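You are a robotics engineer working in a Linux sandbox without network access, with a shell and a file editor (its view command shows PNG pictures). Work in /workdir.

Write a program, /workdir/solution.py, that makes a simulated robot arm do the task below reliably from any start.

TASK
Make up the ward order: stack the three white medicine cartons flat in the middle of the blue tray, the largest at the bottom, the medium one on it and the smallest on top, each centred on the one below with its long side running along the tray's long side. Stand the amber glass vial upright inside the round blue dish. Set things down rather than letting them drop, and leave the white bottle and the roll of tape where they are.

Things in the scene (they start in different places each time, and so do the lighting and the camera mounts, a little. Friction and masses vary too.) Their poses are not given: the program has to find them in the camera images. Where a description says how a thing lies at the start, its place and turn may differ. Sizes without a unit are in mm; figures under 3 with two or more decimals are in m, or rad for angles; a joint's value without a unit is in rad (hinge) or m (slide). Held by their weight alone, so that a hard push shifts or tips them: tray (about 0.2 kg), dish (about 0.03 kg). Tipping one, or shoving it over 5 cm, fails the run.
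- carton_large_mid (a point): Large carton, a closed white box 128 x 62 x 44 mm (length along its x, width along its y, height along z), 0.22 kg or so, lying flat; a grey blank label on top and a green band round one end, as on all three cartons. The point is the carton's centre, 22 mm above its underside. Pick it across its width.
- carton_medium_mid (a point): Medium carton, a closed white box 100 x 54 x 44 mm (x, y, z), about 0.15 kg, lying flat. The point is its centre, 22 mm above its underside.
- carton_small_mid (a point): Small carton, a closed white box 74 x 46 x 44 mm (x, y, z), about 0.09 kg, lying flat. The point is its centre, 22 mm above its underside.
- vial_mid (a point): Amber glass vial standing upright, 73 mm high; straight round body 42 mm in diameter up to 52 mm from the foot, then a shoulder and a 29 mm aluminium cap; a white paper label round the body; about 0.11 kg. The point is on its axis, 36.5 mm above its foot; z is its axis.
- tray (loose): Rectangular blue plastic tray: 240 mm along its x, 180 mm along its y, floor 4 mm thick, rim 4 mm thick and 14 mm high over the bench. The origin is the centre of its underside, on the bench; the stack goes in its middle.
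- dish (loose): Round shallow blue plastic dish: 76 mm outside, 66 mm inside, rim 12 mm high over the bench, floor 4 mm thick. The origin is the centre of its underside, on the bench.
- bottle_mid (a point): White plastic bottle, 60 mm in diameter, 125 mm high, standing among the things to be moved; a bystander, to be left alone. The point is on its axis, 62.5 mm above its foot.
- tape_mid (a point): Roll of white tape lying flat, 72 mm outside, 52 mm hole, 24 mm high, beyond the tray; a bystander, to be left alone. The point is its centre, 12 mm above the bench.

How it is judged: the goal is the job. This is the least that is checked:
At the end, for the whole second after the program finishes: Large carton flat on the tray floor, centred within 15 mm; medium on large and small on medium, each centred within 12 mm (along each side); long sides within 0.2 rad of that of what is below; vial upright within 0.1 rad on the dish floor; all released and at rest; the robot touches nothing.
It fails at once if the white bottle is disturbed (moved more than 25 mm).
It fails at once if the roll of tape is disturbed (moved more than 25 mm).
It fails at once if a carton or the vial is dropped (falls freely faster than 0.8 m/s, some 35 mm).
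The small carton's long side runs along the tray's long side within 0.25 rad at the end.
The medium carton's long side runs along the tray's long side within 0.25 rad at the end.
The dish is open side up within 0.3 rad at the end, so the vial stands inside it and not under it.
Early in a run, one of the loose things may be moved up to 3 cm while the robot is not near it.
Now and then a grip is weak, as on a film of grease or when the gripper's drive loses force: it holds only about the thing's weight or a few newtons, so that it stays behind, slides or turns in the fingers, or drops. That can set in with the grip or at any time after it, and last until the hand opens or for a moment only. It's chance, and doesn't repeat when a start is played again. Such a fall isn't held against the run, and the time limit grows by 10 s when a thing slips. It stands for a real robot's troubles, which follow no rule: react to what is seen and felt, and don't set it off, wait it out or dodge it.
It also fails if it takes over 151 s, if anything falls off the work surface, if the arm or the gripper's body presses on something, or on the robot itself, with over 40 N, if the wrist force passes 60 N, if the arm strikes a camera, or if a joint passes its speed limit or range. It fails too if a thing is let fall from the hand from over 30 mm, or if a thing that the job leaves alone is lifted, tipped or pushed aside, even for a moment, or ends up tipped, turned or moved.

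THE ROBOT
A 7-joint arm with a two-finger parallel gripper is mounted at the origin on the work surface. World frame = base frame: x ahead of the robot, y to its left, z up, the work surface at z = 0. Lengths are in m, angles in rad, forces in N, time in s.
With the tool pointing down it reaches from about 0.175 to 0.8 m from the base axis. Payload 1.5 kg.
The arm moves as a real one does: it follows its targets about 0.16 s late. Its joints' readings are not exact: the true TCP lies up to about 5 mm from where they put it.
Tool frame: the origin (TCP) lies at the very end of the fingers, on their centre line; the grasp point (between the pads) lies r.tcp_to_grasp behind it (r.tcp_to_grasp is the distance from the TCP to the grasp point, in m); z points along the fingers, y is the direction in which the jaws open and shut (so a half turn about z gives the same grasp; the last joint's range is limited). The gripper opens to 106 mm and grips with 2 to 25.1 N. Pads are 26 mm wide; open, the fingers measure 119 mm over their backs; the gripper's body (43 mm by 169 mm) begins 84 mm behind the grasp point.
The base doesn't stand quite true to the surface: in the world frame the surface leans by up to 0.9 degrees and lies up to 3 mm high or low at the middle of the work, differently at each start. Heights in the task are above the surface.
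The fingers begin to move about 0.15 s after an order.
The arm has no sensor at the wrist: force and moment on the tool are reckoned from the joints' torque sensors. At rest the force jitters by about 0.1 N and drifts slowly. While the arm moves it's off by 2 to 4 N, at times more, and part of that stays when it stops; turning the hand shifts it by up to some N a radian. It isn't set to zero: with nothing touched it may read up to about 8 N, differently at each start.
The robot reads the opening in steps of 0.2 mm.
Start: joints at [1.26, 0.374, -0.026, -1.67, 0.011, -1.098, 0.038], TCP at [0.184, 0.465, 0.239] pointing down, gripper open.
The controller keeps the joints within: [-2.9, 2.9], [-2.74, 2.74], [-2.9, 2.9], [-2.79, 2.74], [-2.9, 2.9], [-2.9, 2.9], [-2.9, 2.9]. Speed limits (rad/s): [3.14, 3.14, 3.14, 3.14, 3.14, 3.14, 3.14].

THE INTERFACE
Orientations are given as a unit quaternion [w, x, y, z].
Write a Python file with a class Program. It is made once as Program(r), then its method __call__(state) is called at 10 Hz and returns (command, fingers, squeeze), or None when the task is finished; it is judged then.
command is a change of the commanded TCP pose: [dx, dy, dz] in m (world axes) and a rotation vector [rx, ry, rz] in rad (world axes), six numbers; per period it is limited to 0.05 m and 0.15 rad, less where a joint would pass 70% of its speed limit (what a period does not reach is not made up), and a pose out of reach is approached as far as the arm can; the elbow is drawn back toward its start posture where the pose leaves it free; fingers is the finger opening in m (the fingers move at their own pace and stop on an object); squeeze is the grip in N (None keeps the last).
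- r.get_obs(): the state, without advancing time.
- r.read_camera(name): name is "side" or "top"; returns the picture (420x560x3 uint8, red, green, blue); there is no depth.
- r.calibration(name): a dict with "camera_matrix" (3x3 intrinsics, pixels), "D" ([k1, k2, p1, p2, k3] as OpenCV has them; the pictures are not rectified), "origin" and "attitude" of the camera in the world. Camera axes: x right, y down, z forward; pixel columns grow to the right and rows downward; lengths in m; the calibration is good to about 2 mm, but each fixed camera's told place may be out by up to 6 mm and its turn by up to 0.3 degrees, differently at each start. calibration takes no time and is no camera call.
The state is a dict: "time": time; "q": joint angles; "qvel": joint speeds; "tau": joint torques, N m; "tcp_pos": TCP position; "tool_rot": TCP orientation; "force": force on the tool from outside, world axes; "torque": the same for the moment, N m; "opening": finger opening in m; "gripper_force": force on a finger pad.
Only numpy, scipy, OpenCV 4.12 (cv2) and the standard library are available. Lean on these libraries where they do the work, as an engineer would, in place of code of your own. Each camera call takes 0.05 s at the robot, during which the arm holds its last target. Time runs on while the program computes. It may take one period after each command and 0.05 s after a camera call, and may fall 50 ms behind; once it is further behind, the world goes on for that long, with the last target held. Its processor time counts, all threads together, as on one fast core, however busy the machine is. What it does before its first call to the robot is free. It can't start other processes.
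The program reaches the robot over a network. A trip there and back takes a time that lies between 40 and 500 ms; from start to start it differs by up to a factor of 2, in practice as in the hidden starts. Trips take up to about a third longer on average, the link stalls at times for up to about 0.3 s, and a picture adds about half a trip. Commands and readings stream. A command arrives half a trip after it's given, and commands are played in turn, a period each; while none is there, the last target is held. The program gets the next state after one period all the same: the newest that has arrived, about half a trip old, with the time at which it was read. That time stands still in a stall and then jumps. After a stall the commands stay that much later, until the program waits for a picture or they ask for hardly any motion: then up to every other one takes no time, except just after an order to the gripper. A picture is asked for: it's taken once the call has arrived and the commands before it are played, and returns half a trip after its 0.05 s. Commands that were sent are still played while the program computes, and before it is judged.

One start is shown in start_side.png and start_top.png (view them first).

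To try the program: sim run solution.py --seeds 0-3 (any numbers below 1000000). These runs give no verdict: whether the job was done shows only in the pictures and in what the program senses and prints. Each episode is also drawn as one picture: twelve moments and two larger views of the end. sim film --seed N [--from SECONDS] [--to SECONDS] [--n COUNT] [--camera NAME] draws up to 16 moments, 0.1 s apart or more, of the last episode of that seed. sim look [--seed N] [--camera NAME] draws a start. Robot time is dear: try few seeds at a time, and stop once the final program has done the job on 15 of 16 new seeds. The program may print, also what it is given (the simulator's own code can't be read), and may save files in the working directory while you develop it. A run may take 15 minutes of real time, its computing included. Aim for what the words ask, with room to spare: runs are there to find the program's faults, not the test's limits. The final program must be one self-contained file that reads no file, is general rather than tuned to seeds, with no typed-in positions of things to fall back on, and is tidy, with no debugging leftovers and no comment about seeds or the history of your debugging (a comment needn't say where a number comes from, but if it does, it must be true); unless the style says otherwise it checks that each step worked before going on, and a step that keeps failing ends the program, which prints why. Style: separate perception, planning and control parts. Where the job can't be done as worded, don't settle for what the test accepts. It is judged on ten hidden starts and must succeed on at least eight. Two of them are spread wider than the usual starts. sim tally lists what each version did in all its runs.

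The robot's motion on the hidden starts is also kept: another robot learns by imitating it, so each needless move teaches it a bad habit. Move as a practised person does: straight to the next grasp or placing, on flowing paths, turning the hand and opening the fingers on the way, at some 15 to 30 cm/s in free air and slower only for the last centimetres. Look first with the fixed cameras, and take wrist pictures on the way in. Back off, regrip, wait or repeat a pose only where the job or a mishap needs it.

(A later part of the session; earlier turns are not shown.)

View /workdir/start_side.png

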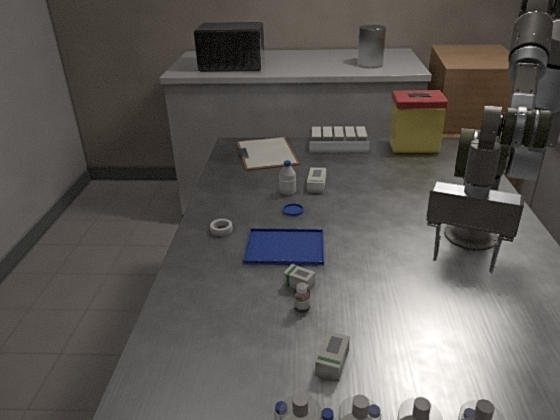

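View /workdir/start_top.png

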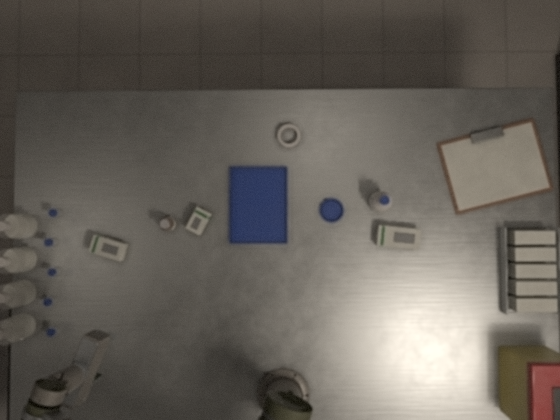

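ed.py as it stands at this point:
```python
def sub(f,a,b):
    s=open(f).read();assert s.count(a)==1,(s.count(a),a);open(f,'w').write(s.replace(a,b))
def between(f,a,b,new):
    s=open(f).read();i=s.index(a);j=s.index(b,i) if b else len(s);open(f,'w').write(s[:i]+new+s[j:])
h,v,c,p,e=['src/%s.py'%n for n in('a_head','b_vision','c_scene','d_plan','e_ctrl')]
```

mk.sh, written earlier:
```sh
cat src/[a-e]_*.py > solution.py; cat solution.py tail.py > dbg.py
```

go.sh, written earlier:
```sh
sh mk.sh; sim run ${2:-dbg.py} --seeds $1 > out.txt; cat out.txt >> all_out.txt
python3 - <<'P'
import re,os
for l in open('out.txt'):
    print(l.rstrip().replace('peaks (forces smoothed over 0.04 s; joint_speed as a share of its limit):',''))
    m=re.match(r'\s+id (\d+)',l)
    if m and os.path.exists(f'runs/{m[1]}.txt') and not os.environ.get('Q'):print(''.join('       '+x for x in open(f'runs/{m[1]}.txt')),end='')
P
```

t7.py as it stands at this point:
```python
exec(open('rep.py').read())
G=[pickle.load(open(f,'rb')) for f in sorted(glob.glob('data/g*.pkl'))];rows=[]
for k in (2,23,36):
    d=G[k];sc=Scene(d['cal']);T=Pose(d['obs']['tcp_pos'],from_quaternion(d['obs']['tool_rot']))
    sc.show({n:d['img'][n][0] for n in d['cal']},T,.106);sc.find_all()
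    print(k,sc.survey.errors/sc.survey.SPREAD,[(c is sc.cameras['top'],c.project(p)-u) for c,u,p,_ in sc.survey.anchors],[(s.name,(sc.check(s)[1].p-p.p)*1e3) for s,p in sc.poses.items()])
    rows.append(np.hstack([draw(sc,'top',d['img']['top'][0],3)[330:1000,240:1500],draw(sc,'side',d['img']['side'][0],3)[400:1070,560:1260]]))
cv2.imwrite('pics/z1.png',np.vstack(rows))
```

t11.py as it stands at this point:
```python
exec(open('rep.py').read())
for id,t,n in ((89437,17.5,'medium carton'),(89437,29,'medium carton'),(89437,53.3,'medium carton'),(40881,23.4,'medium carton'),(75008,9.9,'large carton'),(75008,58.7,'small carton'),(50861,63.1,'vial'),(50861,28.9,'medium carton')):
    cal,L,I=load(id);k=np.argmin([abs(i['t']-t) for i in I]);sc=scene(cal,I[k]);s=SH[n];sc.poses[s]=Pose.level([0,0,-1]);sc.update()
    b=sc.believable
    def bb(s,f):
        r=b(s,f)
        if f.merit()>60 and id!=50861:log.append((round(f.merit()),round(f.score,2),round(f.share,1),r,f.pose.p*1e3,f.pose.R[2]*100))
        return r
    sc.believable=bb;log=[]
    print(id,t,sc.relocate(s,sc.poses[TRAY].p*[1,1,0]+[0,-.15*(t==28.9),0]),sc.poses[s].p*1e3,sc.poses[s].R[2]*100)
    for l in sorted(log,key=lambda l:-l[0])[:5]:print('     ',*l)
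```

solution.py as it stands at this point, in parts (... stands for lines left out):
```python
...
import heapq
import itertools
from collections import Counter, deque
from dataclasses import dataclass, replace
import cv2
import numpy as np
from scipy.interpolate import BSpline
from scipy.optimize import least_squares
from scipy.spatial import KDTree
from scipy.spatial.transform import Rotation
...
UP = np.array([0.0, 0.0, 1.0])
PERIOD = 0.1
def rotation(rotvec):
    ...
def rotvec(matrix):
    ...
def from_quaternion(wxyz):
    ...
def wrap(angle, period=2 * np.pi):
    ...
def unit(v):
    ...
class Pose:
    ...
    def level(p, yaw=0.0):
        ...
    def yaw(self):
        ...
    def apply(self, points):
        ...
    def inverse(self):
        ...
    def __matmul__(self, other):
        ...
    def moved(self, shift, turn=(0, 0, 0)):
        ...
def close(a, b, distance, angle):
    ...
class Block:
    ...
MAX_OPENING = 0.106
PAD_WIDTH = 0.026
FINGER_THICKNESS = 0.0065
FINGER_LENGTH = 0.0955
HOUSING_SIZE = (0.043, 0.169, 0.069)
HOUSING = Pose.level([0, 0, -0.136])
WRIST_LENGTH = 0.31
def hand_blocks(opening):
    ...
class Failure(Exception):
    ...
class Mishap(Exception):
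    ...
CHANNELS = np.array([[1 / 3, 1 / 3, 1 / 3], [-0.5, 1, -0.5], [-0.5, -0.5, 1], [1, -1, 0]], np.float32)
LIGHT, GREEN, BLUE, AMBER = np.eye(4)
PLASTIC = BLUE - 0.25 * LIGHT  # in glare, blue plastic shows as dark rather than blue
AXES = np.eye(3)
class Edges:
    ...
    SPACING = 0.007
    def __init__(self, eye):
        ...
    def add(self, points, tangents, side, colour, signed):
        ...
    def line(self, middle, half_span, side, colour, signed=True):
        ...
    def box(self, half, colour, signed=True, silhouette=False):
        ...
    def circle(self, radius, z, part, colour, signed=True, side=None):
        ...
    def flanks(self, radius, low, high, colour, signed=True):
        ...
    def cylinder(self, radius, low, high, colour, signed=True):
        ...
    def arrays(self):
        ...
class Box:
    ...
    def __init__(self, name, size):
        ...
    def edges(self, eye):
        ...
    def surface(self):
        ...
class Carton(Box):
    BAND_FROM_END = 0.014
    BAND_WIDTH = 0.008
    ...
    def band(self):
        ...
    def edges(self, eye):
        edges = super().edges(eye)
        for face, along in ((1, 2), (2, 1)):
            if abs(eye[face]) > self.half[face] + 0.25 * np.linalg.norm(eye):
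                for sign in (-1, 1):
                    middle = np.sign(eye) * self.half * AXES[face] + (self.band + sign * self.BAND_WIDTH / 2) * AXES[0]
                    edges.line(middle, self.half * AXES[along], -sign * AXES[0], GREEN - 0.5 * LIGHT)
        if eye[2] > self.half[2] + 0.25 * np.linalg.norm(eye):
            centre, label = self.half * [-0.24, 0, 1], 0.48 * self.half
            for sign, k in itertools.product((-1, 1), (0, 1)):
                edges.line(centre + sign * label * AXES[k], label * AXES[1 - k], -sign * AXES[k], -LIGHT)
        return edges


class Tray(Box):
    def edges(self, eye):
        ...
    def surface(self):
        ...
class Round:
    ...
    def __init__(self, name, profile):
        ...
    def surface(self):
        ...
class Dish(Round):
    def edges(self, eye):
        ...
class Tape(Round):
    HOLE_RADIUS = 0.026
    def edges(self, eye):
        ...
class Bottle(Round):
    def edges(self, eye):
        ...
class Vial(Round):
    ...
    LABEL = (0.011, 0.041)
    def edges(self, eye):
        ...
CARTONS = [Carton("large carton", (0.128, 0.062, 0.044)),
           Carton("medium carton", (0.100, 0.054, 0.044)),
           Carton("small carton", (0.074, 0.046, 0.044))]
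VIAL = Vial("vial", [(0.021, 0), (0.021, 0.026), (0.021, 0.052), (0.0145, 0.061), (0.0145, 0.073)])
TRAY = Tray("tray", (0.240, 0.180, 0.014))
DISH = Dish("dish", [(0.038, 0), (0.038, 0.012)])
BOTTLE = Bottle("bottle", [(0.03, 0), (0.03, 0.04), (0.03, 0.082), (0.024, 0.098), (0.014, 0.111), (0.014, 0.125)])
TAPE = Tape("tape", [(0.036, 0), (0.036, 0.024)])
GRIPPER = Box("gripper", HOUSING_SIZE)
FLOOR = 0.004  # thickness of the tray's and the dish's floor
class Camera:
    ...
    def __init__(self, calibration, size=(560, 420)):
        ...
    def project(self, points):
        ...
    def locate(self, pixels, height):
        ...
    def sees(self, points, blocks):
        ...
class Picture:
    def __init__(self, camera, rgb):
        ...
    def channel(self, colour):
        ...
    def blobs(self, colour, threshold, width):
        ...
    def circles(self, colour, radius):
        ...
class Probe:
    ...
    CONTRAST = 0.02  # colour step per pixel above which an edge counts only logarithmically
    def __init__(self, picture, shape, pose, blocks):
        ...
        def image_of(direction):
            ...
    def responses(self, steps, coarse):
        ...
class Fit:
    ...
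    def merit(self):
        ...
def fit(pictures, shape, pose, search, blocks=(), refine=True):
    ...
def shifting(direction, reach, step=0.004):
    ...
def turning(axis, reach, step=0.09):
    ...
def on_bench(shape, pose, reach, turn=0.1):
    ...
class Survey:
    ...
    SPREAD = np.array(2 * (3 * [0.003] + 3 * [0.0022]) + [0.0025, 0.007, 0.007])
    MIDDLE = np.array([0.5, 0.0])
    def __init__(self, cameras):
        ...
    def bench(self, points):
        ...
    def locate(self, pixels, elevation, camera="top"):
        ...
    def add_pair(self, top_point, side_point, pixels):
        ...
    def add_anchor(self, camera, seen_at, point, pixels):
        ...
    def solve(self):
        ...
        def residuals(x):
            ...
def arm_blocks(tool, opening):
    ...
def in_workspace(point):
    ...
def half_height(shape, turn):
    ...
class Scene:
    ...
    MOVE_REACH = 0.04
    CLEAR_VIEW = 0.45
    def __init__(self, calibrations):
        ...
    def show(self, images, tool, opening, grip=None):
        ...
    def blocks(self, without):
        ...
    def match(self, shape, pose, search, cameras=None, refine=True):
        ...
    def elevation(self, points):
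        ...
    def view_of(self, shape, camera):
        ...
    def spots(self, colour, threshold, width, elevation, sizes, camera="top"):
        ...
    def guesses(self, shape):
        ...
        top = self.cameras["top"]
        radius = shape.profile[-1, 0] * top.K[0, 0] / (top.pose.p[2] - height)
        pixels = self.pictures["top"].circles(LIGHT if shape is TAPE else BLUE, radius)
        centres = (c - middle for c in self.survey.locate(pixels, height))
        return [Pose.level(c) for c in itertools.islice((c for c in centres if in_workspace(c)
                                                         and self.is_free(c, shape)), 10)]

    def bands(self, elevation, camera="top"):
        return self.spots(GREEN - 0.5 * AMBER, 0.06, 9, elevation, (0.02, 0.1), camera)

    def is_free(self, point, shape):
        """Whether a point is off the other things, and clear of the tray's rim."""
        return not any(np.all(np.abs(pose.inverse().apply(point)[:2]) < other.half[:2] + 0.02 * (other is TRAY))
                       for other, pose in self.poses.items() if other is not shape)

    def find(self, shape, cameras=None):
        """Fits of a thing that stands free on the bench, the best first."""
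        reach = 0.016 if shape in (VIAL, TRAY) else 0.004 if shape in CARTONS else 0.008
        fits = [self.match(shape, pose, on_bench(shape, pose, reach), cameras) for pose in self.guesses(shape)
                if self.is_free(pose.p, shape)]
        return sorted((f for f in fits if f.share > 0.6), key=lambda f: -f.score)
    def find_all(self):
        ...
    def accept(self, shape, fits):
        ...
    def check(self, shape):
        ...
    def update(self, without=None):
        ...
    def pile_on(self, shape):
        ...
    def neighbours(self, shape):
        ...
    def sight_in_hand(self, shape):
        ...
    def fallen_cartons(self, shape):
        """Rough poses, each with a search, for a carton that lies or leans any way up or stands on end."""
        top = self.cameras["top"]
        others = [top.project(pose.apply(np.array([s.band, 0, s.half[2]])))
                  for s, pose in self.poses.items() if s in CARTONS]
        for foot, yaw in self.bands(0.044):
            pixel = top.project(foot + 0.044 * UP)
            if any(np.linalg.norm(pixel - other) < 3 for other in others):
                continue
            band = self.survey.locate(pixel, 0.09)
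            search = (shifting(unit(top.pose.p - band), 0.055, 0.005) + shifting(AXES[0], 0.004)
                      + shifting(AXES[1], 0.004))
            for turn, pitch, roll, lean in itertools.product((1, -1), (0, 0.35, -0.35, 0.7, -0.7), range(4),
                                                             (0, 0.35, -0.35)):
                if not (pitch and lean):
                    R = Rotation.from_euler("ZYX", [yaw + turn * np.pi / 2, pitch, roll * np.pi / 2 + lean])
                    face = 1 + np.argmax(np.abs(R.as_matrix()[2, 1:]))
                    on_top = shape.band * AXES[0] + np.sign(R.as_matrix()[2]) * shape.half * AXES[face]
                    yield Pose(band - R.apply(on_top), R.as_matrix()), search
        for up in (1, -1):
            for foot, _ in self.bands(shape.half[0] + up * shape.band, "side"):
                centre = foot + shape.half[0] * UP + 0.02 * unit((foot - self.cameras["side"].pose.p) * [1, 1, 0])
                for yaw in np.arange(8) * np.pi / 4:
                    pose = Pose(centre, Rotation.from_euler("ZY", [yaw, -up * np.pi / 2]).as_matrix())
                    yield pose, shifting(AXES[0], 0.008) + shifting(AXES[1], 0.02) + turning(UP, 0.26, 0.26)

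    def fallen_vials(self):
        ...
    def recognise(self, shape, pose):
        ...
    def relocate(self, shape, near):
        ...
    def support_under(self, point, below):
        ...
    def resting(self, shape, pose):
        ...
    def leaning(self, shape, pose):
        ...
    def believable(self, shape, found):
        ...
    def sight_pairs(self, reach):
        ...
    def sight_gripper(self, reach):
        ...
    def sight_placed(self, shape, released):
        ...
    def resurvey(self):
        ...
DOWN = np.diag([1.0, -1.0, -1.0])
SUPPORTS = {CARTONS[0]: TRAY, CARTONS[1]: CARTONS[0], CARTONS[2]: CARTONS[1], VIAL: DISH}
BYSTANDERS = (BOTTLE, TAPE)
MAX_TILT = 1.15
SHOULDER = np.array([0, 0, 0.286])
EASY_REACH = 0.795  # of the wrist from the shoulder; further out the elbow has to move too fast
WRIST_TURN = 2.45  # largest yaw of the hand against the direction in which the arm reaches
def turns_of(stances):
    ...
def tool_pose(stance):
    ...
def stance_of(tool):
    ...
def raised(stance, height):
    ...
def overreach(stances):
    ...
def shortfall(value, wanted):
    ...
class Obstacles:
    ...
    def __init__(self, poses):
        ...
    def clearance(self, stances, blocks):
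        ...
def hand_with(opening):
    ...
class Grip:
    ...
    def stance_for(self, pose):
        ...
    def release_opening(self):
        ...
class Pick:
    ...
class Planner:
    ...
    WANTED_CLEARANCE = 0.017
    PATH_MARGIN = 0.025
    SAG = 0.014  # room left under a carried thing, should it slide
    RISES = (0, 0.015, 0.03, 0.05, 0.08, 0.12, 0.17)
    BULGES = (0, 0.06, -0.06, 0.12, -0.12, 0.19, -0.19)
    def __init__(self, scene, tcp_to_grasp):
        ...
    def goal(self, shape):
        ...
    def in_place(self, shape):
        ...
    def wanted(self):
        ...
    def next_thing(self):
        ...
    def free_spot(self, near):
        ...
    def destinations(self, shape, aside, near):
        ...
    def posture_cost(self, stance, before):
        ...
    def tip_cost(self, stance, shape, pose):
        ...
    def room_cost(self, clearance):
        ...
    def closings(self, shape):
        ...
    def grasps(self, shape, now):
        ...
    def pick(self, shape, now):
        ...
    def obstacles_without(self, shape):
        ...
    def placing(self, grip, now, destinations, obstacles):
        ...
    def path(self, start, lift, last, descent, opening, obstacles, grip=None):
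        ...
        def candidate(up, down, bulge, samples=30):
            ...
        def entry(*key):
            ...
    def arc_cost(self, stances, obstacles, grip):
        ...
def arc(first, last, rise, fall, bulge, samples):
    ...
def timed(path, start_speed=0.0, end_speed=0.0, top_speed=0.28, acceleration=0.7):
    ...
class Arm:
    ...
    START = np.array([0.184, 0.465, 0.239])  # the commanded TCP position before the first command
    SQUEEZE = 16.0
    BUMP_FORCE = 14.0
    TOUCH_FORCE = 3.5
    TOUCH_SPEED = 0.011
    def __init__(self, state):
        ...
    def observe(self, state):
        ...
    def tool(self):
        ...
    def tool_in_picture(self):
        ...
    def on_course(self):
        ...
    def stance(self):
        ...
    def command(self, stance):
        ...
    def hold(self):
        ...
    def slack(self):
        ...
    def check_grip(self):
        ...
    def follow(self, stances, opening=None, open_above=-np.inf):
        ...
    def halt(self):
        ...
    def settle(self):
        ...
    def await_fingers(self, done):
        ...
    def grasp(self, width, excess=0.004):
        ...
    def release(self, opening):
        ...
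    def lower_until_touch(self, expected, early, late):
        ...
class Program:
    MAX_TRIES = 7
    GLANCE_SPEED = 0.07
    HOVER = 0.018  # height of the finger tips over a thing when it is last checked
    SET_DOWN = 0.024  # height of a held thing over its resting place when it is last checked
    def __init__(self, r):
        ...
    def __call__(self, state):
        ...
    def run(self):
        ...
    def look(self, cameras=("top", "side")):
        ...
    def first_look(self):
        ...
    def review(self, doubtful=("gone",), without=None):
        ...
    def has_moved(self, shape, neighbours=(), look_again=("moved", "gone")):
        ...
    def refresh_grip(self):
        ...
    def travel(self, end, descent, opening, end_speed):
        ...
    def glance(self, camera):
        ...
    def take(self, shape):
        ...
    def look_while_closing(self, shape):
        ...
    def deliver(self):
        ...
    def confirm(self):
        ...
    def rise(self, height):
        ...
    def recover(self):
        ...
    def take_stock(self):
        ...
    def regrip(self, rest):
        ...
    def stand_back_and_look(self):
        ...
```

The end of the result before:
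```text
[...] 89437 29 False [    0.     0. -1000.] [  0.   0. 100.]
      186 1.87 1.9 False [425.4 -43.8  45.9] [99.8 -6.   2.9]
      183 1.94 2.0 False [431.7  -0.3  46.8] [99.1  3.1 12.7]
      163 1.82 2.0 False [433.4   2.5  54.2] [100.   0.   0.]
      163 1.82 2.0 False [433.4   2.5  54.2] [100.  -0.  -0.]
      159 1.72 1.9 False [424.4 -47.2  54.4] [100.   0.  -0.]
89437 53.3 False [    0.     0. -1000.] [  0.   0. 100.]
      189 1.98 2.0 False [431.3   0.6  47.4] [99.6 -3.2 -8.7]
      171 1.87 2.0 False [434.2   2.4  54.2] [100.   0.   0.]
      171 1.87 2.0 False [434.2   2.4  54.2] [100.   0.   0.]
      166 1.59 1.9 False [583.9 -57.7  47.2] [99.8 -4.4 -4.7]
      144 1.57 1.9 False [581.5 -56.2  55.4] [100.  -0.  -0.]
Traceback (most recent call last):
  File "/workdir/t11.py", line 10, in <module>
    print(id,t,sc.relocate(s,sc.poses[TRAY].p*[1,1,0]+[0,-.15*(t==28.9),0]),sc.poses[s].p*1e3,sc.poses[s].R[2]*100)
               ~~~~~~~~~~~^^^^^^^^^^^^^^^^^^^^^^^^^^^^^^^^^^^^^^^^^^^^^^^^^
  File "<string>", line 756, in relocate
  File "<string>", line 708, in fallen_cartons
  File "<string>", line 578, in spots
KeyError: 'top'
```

```bash
cd /workdir; sed -i "s/k=np.argmin(\[abs(i\['t'\]-t) for i in I\])/k=np.argmin([abs(i['t']-t)+9*(len(i['im'])<2) for i in I])/" t11.py; cat > t12.py <<'E'
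exec(open('rep.py').read())
rows=[]
for id,t in ((89437,17.5),(89437,29),(40881,23.4),(75008,58.7)):
    cal,L,I=load(id);k=np.argmin([abs(i['t']-t)+9*(len(i['im'])<2) for i in I]);sc=scene(cal,I[k]);P=sc.pictures['top'];u=P.camera.project(sc.poses[TRAY].p).astype(int);sl=np.s_[u[1]-45:u[1]+45,u[0]-30:u[0]+60]
    r=[I[k]['im']['top'][sl][...,::-1]]
    for col in (GREEN-.5*AMBER,GREEN,GREEN-.3*BLUE,GREEN-.2*LIGHT):
        x=cv2.morphologyEx(P.channel(col),cv2.MORPH_TOPHAT,np.ones((9,9),'u1'))[sl];g=np.clip(x*1200,0,255).astype('u1');r.append(np.dstack([g,g,np.where(x>.06,255,g).astype('u1')]))
    rows.append(np.hstack(r))
cv2.imwrite('pics/z1.png',cv2.resize(np.vstack(rows),None,fx=4,fy=4,interpolation=0))
E
python3 t12.py
```

View /workdir/pics/z1.png

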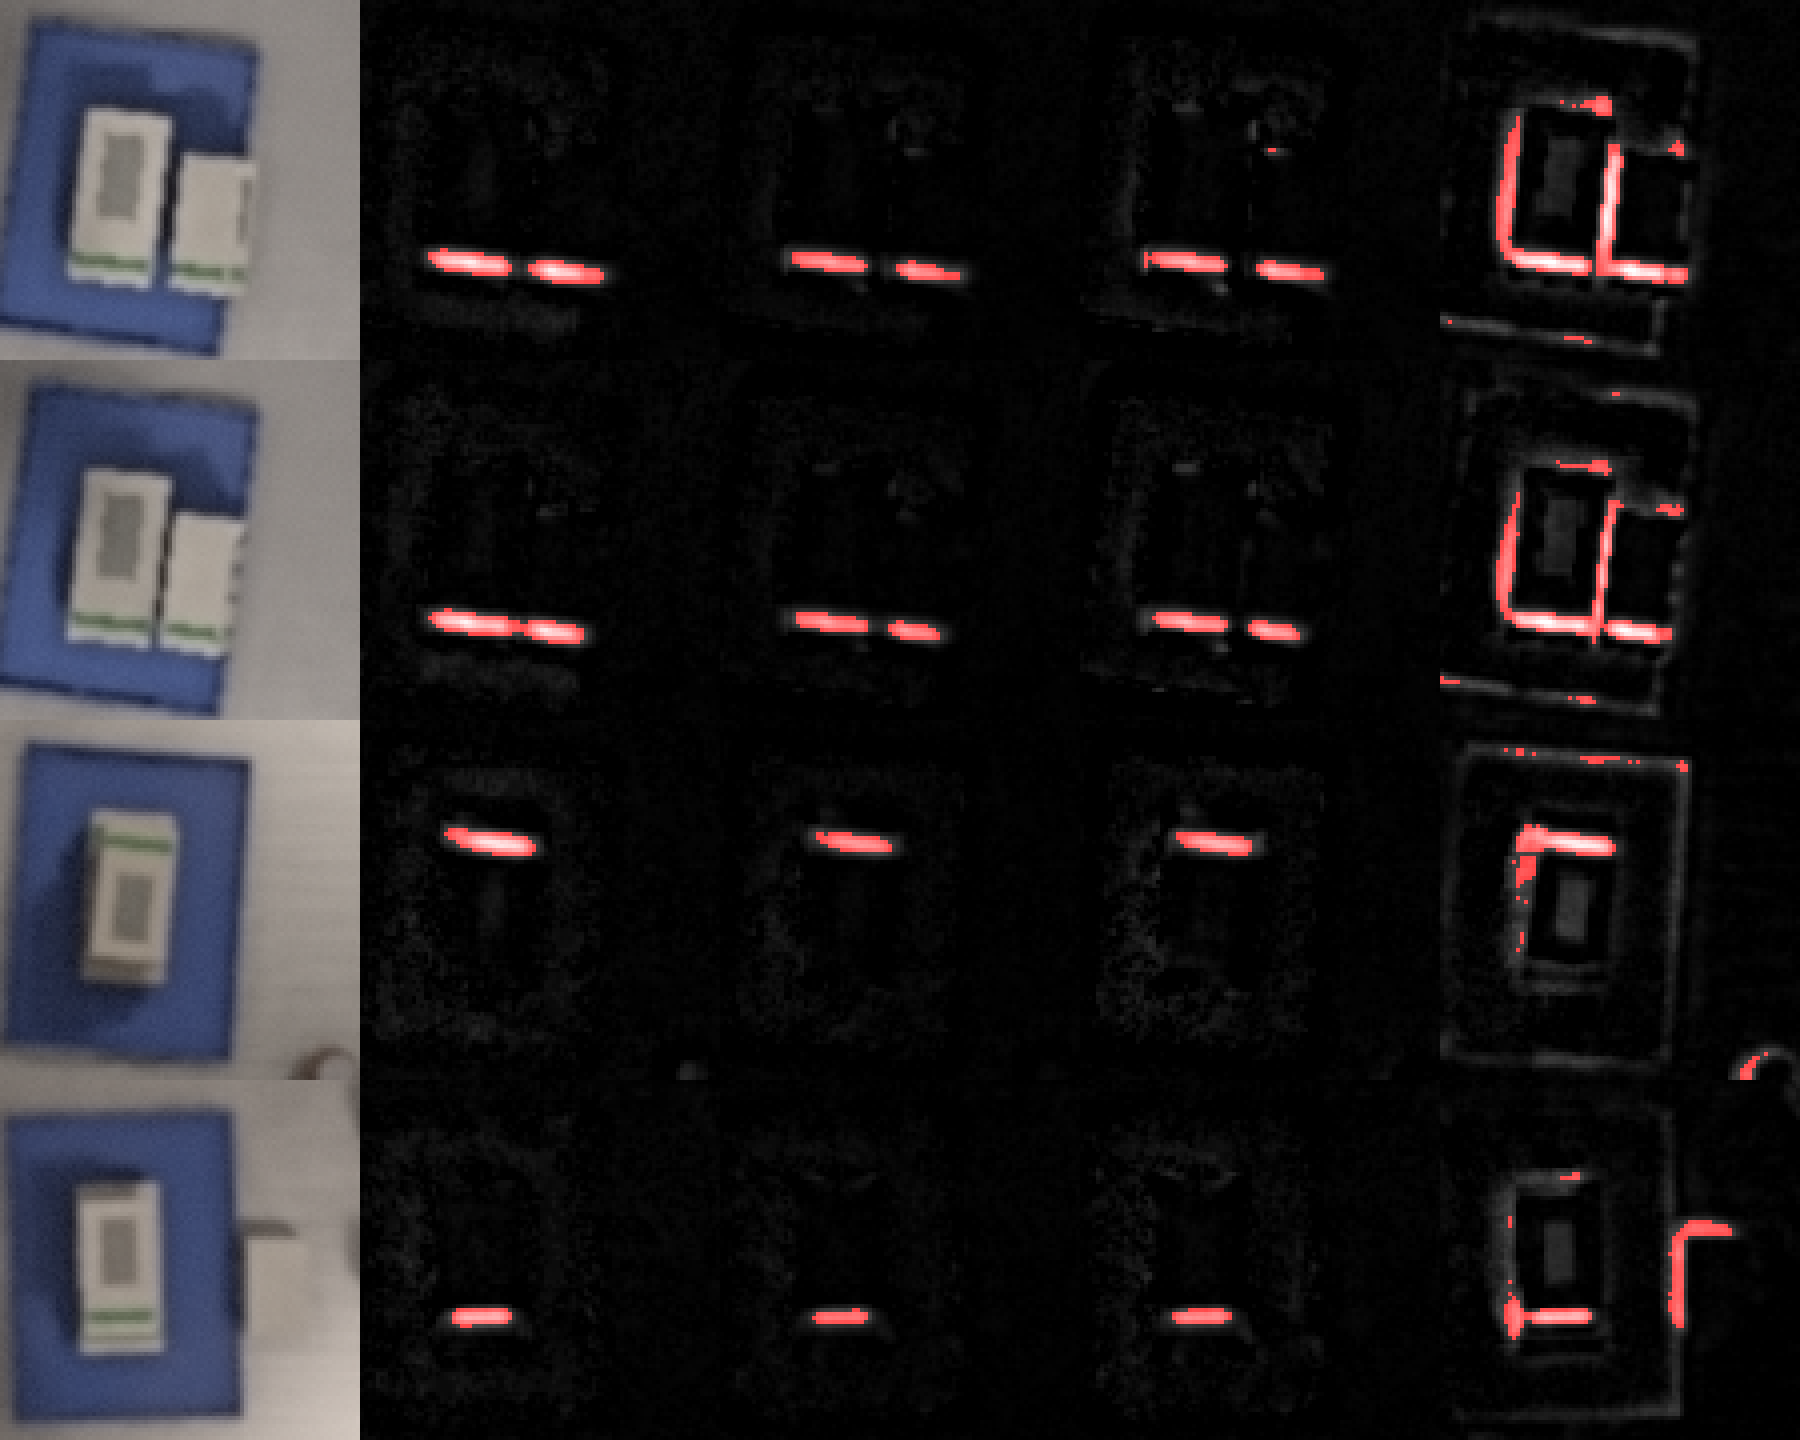

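```bash
cd /workdir; python3 - <<'E'
from ed import *
sub(v,'''            if abs(eye[face]) > self.half[face] + 0.25 * np.linalg.norm(eye):
''','''            # The band runs over the top and both sides, but not the underside.
            if (abs(eye[1]), eye[2])[face - 1] > self.half[face] + 0.25 * np.linalg.norm(eye):
''')
sub(c,'''    def bands(self, elevation, camera="top"):
        return self.spots(GREEN - 0.5 * AMBER, 0.06, 9, elevation, (0.02, 0.1), camera)
''','''    def bands(self, elevation, camera="top"):
        """Green bands: the vivid ones first, since faint outlines of neighbours may run together."""
        found = []
        for threshold in (0.12, 0.06):
            found += [(foot, yaw) for foot, yaw in self.spots(GREEN - 0.5 * AMBER, threshold, 9, elevation,
                                                              (0.025, 0.1), camera)
                      if all(np.linalg.norm(foot - other) > 0.015 for other, _ in found)]
        return found
''')
sub(c,'''        for up in (1, -1):
''','''        # Upside down or on end, the band shows only from the side.
        for foot, _ in self.bands(shape.half[2], "side"):
            for yaw in np.arange(16) * np.pi / 8:
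                R = Rotation.from_euler("ZX", [yaw, np.pi]).as_matrix()
                facing = np.sign(R[:, 1] @ (self.cameras["side"].pose.p - foot))
                pose = Pose(foot - R @ [shape.band, facing * shape.half[1], shape.half[2]], R)
                yield pose, shifting(AXES[0], 0.004) + shifting(AXES[1], 0.02) + turning(UP, 0.13, 0.13)
        for up in (1, -1):
''')
sub('t11.py','(40881,23.4','(40881,22.9')
sub('t11.py',"(50861,63.1","(27247,59,'small carton'),(50861,63.1")
E
sh mk.sh; python3 t11.py;python3 t6.py | grep -c "{'still'}";  WHEN="(10,24)" sh go.sh 200,202,204,205 dbgdrop.py | sed "s/, 'lag'.*//" | grep -v '  grip'
```

```text
89437 17.5 True [ 487.6 -130.7   31.9] [   0. -100.   -0.]
      295 2.45 1.7 True [ 489.9 -125.5   43.6] [-6.5 99.2 10.3]
      288 2.61 1.8 True [ 487.6 -130.7   31.9] [   0. -100.   -0.]
      285 2.17 1.7 True [ 486.8 -120.7   54.8] [ 5.6 93.4 35.2]
      279 2.41 1.7 True [ 487.6 -131.    31.9] [  0. 100.   0.]
      277 2.47 1.7 True [ 491.8 -125.8   45.1] [-16.5 -97.9 -11.7]
89437 29 True [ 487.2 -126.2   32.2] [  -0. -100.   -0.]
      288 2.48 1.6 True [ 489.6 -124.2   41.7] [-5.8 99.7 -5. ]
      287 2.62 1.8 True [ 487.2 -126.2   32.2] [  -0. -100.   -0.]
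      287 2.62 1.8 True [ 487.2 -126.    32.2] [  -0. -100.   -0.]
      280 2.44 1.7 True [ 487.2 -126.2   32.2] [ -0. 100.  -0.]
      280 2.44 1.7 True [ 487.2 -125.9   32.2] [ -0. 100.   0.]
89437 53.3 True [ 487.8 -126.5   32.2] [  -0. -100.   -0.]
      290 2.64 1.8 True [ 487.8 -126.5   32.2] [  -0. -100.   -0.]
      281 2.45 1.7 True [ 487.8 -126.5   32.2] [ -0. 100.   0.]
      274 2.62 1.7 True [ 487.9 -126.4   32.2] [  -0. -100.   -0.]
      272 2.5 1.5 True [ 489.3 -123.5   40.6] [-5.8 99.8  0.8]
      271 2.62 1.7 True [ 487.6 -126.4   32.2] [   0. -100.   -0.]
40881 22.9 False [    0.     0. -1000.] [  0.   0. 100.]
      185 2.06 1.8 False [ 759.6 -103.6   23.9] [   0.   -0. -100.]
      183 2.04 1.7 False [ 759.8 -104.3   23.9] [  -0.   -0. -100.]
      170 1.8 1.8 False [ 757.6 -105.2   28.9] [   0. -100.   -0.]
      170 1.8 1.8 False [ 757.6 -105.2   28.9] [  0. 100.   0.]
      170 1.8 1.8 False [ 757.4 -104.7   28.9] [  -0. -100.   -0.]
75008 9.9 True [481.   84.7  29.8] [  -0. -100.   -0.]
      381 2.41 2.0 True [481.1  84.5  29.8] [  -0. -100.    0.]
      381 2.41 2.0 True [481.2  84.5  29.8] [  -0. -100.   -0.]
      381 2.41 2.0 True [481.3  84.8  29.8] [   0. -100.    0.]
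      381 2.41 2.0 True [481.1  84.6  29.9] [   0. -100.   -0.]
      381 2.41 2.0 True [481.3  84.8  29.8] [  -0. -100.   -0.]
75008 58.7 False [    0.     0. -1000.] [  0.   0. 100.]
      104 1.48 1.9 False [403.   -7.6  38.3] [100.   0.   0.]
      103 1.46 2.0 False [433.6   1.3  38.4] [100.   0.   0.]
      101 1.53 2.0 False [442.6   2.   38.4] [100.   0.   0.]
      101 1.53 2.0 False [442.6   2.   38.4] [100.   0.   0.]
      98 1.52 1.7 False [412.8 -13.5  32.9] [99.6  2.6 -8.4]
27247 59 False [    0.     0. -1000.] [  0.   0. 100.]
      149 2.48 0.8 False [428.7 108.7  27.7] [  0.  -0. 100.]
      138 2.67 1.0 False [429.7 108.1  27.7] [   0.   -0. -100.]
      117 2.36 0.8 False [428.3 106.8  28.7] [  0. 100.   0.]
      116 2.37 0.9 False [428.6 107.   28.7] [   0. -100.   -0.]
      105 1.51 1.4 False [381.9 114.   27.8] [  0.  -0. 100.]
50861 63.1 True [531.4 217.9  18.1] [-100.    0.    0.]
50861 28.9 True [ 573.4 -387.4   24.9] [  0.  -0. 100.]
52
seed 200: ran (72.13 s, 5.92 s of it while the program computed)
   {'wrist_N': 13.85, 'joint_speed': 0.36}
  printed:
    id 36558
       0.3 pick large carton [ 518.8 -160.6   15.8] [61.6  0. ] 106 [ 0.   0.  -4.5] 0.02s
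       5.2 check ['top', 'side'] medium carton moved [  9.2 -28.3   0. ]
       7.4 DROP
       8.8 pick medium carton [632.2 305.9  17.3] [-9.5  0. ] 98 [ 0.   0.  -4.5] 0.01s
       13.4 pick medium carton [632.2 304.9  17. ] [-10.5   0. ] 98 [ 0.   0.  -4.5] 0.01s
       17.2 DROP
       18.9 pick small carton [468.9 309.6  15.4] [-34.   0.] 90 [ 0.   0.  -4.5] 0.02s
       23.2 DROP
       27.0 check ['top', 'side'] small carton gone [0. 0. 0.]
       27.0 relocate small carton True [522.9 193.6  26.3] up [  5.3  30.8 -95. ] 1.20s
       27.0 pick small carton [518.3 195.4  28.9] [-21.2  25.2] 90 [5.5 0.  0.3] 1.23s
       36.2 inhand small carton (array([1.5, 0. , 0.3]), 0.0
       37.1 touch [ 1.4 -0.6  6. ] 7.0
       37.4 pick small carton [454.8 326.5  36.6] [-45.  63.] 90 [-1.   0.   5.9] 0.65s
       42.4 check ['top'] small carton moved [-9.6 -5.5  0. ]
       42.7 check ['top', 'side'] small carton moved [-9.8 -5.9  0. ]
       42.7 pick small carton [443.3 319.4  36.6] [-64.9  63. ] 90 [-1.   0.   5.9] 0.67s
       45.6 check ['top', 'side'] medium carton hidden [0. 0. 0.]
       49.6 inhand small carton (array([ 3.6, -0. , -0.4]), 0.0
       50.4 touch [ 1.  -0.5  5.9] 11.7
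       50.8 pick vial [478.1 468.3  25. ] [-15.   0.] 86 [ 0.   0.  -9.5] 0.01s
       56.8 DROP
       60.0 check ['top', 'side'] vial gone [0. 0. 0.]
       60.0 relocate vial True [ 450.  -111.6   19.1] up [-100.    0.    0.] 0.51s
       60.0 pick vial [ 449.4 -106.7   15.7] [-83.9  25.2] 86 [ 3.   0.  -5.2] 0.12s
       67.2 inhand vial None
       69.1 touch [-0.  -1.6  1.4] 7.3
       70.7 check ['top', 'side'] vial moved [-2.8 -7.3  0. ]
    At 7.8 s the grip on the large carton went slack.
    At 12.4 s the medium carton slipped.
    At 17.7 s the grip on the medium carton went slack.
    At 23.5 s the grip on the small carton went slack.
    At 57.1 s the grip on the vial went slack.
    The order is made up.
      end large carton [ 4.5 -4.  -0. ] -1.1;  end medium carton [-6.7  4.5 -0. ] -0.8;  end small carton [ 1.2 -1.4  0. ] -0.5;  end vial [0.2 1.6 0. ] 74.8;
seed 202: ran (50.21 s, 5.36 s of it while the program computed)
   {'wrist_N': 20.4, 'joint_speed': 0.31}
  printed:
    id 15237
       1.9 pick large carton [ 524.9 -376.5   14.1] [47.6  0. ] 106 [ 0.   0.  -4.5] 0.01s
       7.4 check ['top', 'side'] dish moved [-26.2  14.5   0. ]
       9.7 DROP
       13.5 check ['top', 'side'] large carton gone [0. 0. 0.]
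       13.5 relocate large carton True [490.2   9.5  23.3] up [ 0.8  5.2 99.9] 0.85s
       13.5 pick large carton [490.2   9.5  24.8] [13.8  0. ] 96 [0.  0.  1.5] 0.01s
       16.9 check ['top', 'side'] tray moved [-0.9  9.6  0. ]
       18.3 inhand large carton (array([ 1.7, -0. , -3.6]), 0.0
       19.6 touch [ 0.8 -0.2  0.5] 19.4
       20.0 pick medium carton [374.  207.8  15. ] [20.7  0. ] 98 [ 0.   0.  -4.5] 0.01s
       23.1 check ['top', 'side'] tray moved [ 0.4 -9.9  0. ]
       25.0 pick medium carton [373.7 204.6  15. ] [21.1  0. ] 98 [ 0.   0.  -4.5] 0.01s
       27.2 check ['top', 'side'] bottle moved [-5.  -5.7  0. ]
       29.3 inhand medium carton (array([ 4.3, -0. , -6.1]), 0.0
       29.5 DROP
       31.1 inhand medium carton (array([-1.2, -0. ,  9.9]), 0.0
       32.9 touch [ 0.6 -0.3 -1.2] 15.7
       33.3 pick small carton [558.6 347.3  14.8] [-13.   0.] 90 [ 0.   0.  -4.5] 0.02s
       36.7 check ['top', 'side'] bottle moved [6.7 1.6 0. ]
       39.0 DROP
       42.6 check ['top', 'side'] medium carton moved [-4.  -6.1  0. ]
       42.6 check ['top', 'side'] small carton gone [0. 0. 0.]
       42.6 relocate medium carton True [460.5  31.6  67.4] up [  0.  -0. 100.] 0.88s
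       42.6 relocate small carton False [557.8 348.   20. ] up [  0.   0. 100.] 0.29s
       45.5 check ['top', 'side'] small carton gone [0. 0. 0.]
       45.5 relocate small carton False [557.8 348.   20. ] up [  0.   0. 100.] 0.30s
       48.3 check ['top', 'side'] small carton gone [0. 0. 0.]
       48.3 relocate small carton False [557.8 348.   20. ] up [  0.   0. 100.] 0.48s
    At 10.1 s the grip on the large carton went slack.
    At 23.9 s the medium carton slipped.
    At 29.8 s the grip on the medium carton went slack.
    At 39.5 s the grip on the small carton went slack.
    Stopped: cannot find the small carton.
      end large carton [0.1 7.3 0. ] -0.6;  end medium carton [16.4 -9.8 -0. ] -7.6;  end small carton [135.7 301.9 -91.4] -20.1;  end vial [-136.4 -696.8   -5.4] -7.1;
seed 204: ran (82.64 s, 8.6 s of it while the program computed)
   {'wrist_N': 27.41, 'joint_speed': 0.54}
  printed:
    id 2699
       0.2 pick large carton [ 492.9 -312.2   14.6] [38.7  0. ] 106 [ 0.   0.  -4.5] 0.01s
       4.7 check ['side'] large carton moved [ -0.7 -20.2   0. ]
       5.1 check ['top', 'side'] large carton moved [ -2.3 -21.    0. ]
       5.1 pick large carton [ 490.6 -333.2   14.6] [34.7  0. ] 106 [ 0.   0.  -4.5] 0.01s
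       8.4 pick large carton [ 491.2 -329.4   14.8] [35.5  0. ] 106 [ 0.   0.  -4.5] 0.01s
       12.0 DROP
       15.9 check ['top', 'side'] large carton gone [0. 0. 0.]
       15.9 relocate large carton True [579.8 -57.2  21.5] up [  0.  -0. 100.] 1.09s
       15.9 pick large carton [579.8 -57.2  17. ] [-4.4  0. ] 106 [ 0.   0.  -4.5] 0.01s
       21.7 inhand large carton (array([-0.4, -0. ,  3. ]), 0.0
       22.8 touch [ 1.3 -0.4  2.8] 7.6
       23.2 pick medium carton [ 416.1 -200.4   16.3] [-16.3   0. ] 98 [ 0.   0.  -4.5] 0.01s
       28.2 DROP
       31.8 check ['top', 'side'] large carton moved [2.5 6.4 0. ]
       31.8 check ['top', 'side'] medium carton gone [0. 0. 0.]
       31.8 relocate large carton True [647.6  68.5  26.9] up [  0.  -0. 100.] 2.07s
       31.8 relocate medium carton True [583.4  15.3  31.2] up [ 0.1 13.7 99.1] 1.40s
       31.8 pick large carton [663.   64.4  33.4] [-15.   0.] 88 [-16.    0.    6.5] 0.12s
       41.1 inhand large carton (array([-0.9, -0. ,  4.3]), 0.0
       42.6 touch [ 0.7 -0.4 -0.1] 9.0
       43.0 pick medium carton [566.7  18.   26.7] [-13.9   0. ] 66 [16.  -0.  -4.5] 0.13s
       48.9 check ['top', 'side'] medium carton moved [-0.7 -7.3  0. ]
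       48.9 relocate medium carton True [582.    4.8  26.5] up [  0.  -0. 100.] 1.06s
       48.9 pick medium carton [582.    4.8  22. ] [-8.1  0. ] 88 [ 0.   0.  -4.5] 0.10s
       56.0 pick medium carton [584.2   4.8  22. ] [-7.7  0. ] 88 [ 0.   0.  -4.5] 0.10s
       62.1 pick medium carton [586.1   4.4  22. ] [-7.7  0. ] 88 [ 0.   0.  -4.5] 0.12s
       68.3 pick medium carton [587.8   4.1  22. ] [-7.7  0. ] 88 [ 0.   0.  -4.5] 0.13s
       74.5 pick medium carton [600.8   2.3  22.9] [-7.7 22.9] 88 [-12.    0.    1.2] 0.12s
    At 7.5 s the grip on the large carton went slack.
    At 12.4 s the grip on the large carton went slack.
    At 28.5 s the grip on the medium carton went slack.
    At 46.0 s the hand met something.
    At 53.2 s the hand met something.
    At 59.4 s the hand met something.
    At 65.5 s the hand met something.
    At 71.6 s the hand met something.
    At 78.2 s the hand met something.
    Stopped: the medium carton keeps going wrong.
      end large carton [-0.9 -5.   0. ] -0.7;  end medium carton [ 58.1  59.4 -44.5] -2.4;  end small carton [ 115.3 -290.   -45.7] 43.1;  end vial [-135.6  341.3   -6.7] 5.3;
seed 205: ran (100.69 s, 10.82 s of it while the program computed)
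   {'wrist_N': 15.78, 'joint_speed': 0.7}
  printed:
    id 98567
       0.3 pick large carton [503.2 320.3  18. ] [46.6  0. ] 106 [ 0.   0.  -4.5] 0.01s
       3.1 check ['side'] medium carton hidden [0. 0. 0.]
       4.2 check ['top', 'side'] dish moved [-10.3  23.7   0. ]
       5.3 DROP
       8.9 check ['top', 'side'] large carton gone [0. 0. 0.]
       8.9 relocate large carton True [500.8 291.9  31.3] up [  -0. -100.   -0.] 0.84s
       8.9 pick large carton [496.3 290.2  27.9] [20.5 25.2] 78 [ 3.   0.  -5.2] 0.43s
       12.2 check ['side'] medium carton hidden [0. 0. 0.]
       14.5 touch [ 0.8 -0.   0.5] 0.9
       18.9 inhand large carton (array([-0.3, -0. , -1.6]), 0.0
       20.2 touch [ 1.2 -0.6  1.6] 6.9
       20.5 pick large carton [456.8 335.7  61.9] [45.  37.8] 106 [-8.3 -0.   3.8] 0.67s
       30.9 inhand large carton (array([-2.8,  0. ,  2.5]), 0.0
       31.9 touch [ 2.7 -0.9  3.5] 9.6
       32.2 pick medium carton [521.7 174.5  17. ] [-87.3   0. ] 98 [ 0.   0.  -4.5] 0.02s
       39.5 DROP
       43.1 check ['top', 'side'] medium carton gone [0. 0. 0.]
       43.1 check ['top', 'side'] small carton moved [ 0. -8.  0.]
       43.1 relocate medium carton True [ 564.  -245.9   31.4] up [ -0.4 -87.2 -49. ] 0.73s
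       43.1 relocate small carton True [ 589.1 -322.    20.4] up [  0.   0. 100.] 0.65s
       43.1 pick medium carton [ 543.3 -243.2   28. ] [-7.4 25.2] 88 [ 17.5  -0.  -12. ] 0.45s
       46.9 check ['side'] small carton hidden [0. 0. 0.]
       48.0 check ['top', 'side'] small carton hidden [0. 0. 0.]
       53.7 relocate medium carton True [ 564.2 -244.3   33.4] up [ -2.9 -88.1 -47.3] 0.73s
       53.7 pick medium carton [ 543.4 -242.1   30. ] [-6.  25.2] 88 [ 17.5   0.  -12. ] 0.45s
       57.0 check ['side'] small carton hidden [0. 0. 0.]
       58.3 check ['top', 'side'] small carton hidden [0. 0. 0.]
       64.1 relocate medium carton True [ 564.3 -242.5   34.4] up [ -3.7 -88.6 -46.2] 1.04s
       64.1 pick medium carton [ 541.4 -239.7   32.3] [-7.2 37.8] 88 [ 16.9  -0.  -15.8] 0.72s
       68.0 check ['side'] small carton hidden [0. 0. 0.]
       69.2 check ['top', 'side'] small carton hidden [0. 0. 0.]
       73.7 inhand medium carton (array([-4.4, -0. ,  2.8]), 0.0
       75.0 touch [ 0.7 -0.6  0.4] 8.8
       75.3 pick medium carton [ 482.6 -452.6   45. ] [-45.   25.2] 98 [-4.3 -0.  -1.8] 0.61s
       84.4 inhand medium carton (array([-4.7,  0. , -2.5]), 0.0
       85.7 touch [ 1.4 -0.8  0.3] 6.1
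       86.0 pick small carton [ 587.5 -322.7   16.5] [68.3  0. ] 90 [ 0.   0.  -4.5] 0.02s
       93.3 DROP
       97.0 check ['top', 'side'] small carton gone [0. 0. 0.]
       97.0 relocate small carton True [580.6 -76.2  25.4] up [   0.   -0. -100.] 0.80s
    At 5.6 s the grip on the large carton went slack.
    At 13.5 s the grip on the large carton went slack.
    At 39.8 s the grip on the medium carton went slack.
    At 50.5 s the fingers did not close on the medium carton.
    At 60.8 s the fingers did not close on the medium carton.
    At 69.6 s the hand met something.
    At 93.6 s the grip on the small carton went slack.
    Stopped: there is no way to take the small carton.
      end large carton [ 0.8 -0.4 -0. ] 1.1;  end medium carton [-0.9  4.2  0. ] 0.6;  end small carton [ 16.3 -59.6 -87.9] 0.4;  end vial [-121.    63.    -3.7] 11.2;
seed 200 drawn, picture: /workdir/pics/film_82_200.png
seed 202 drawn, picture: /workdir/pics/film_82_202.png
seed 204 drawn, picture: /workdir/pics/film_82_204.png
seed 205 drawn, picture: /workdir/pics/film_82_205.png
4 run
```

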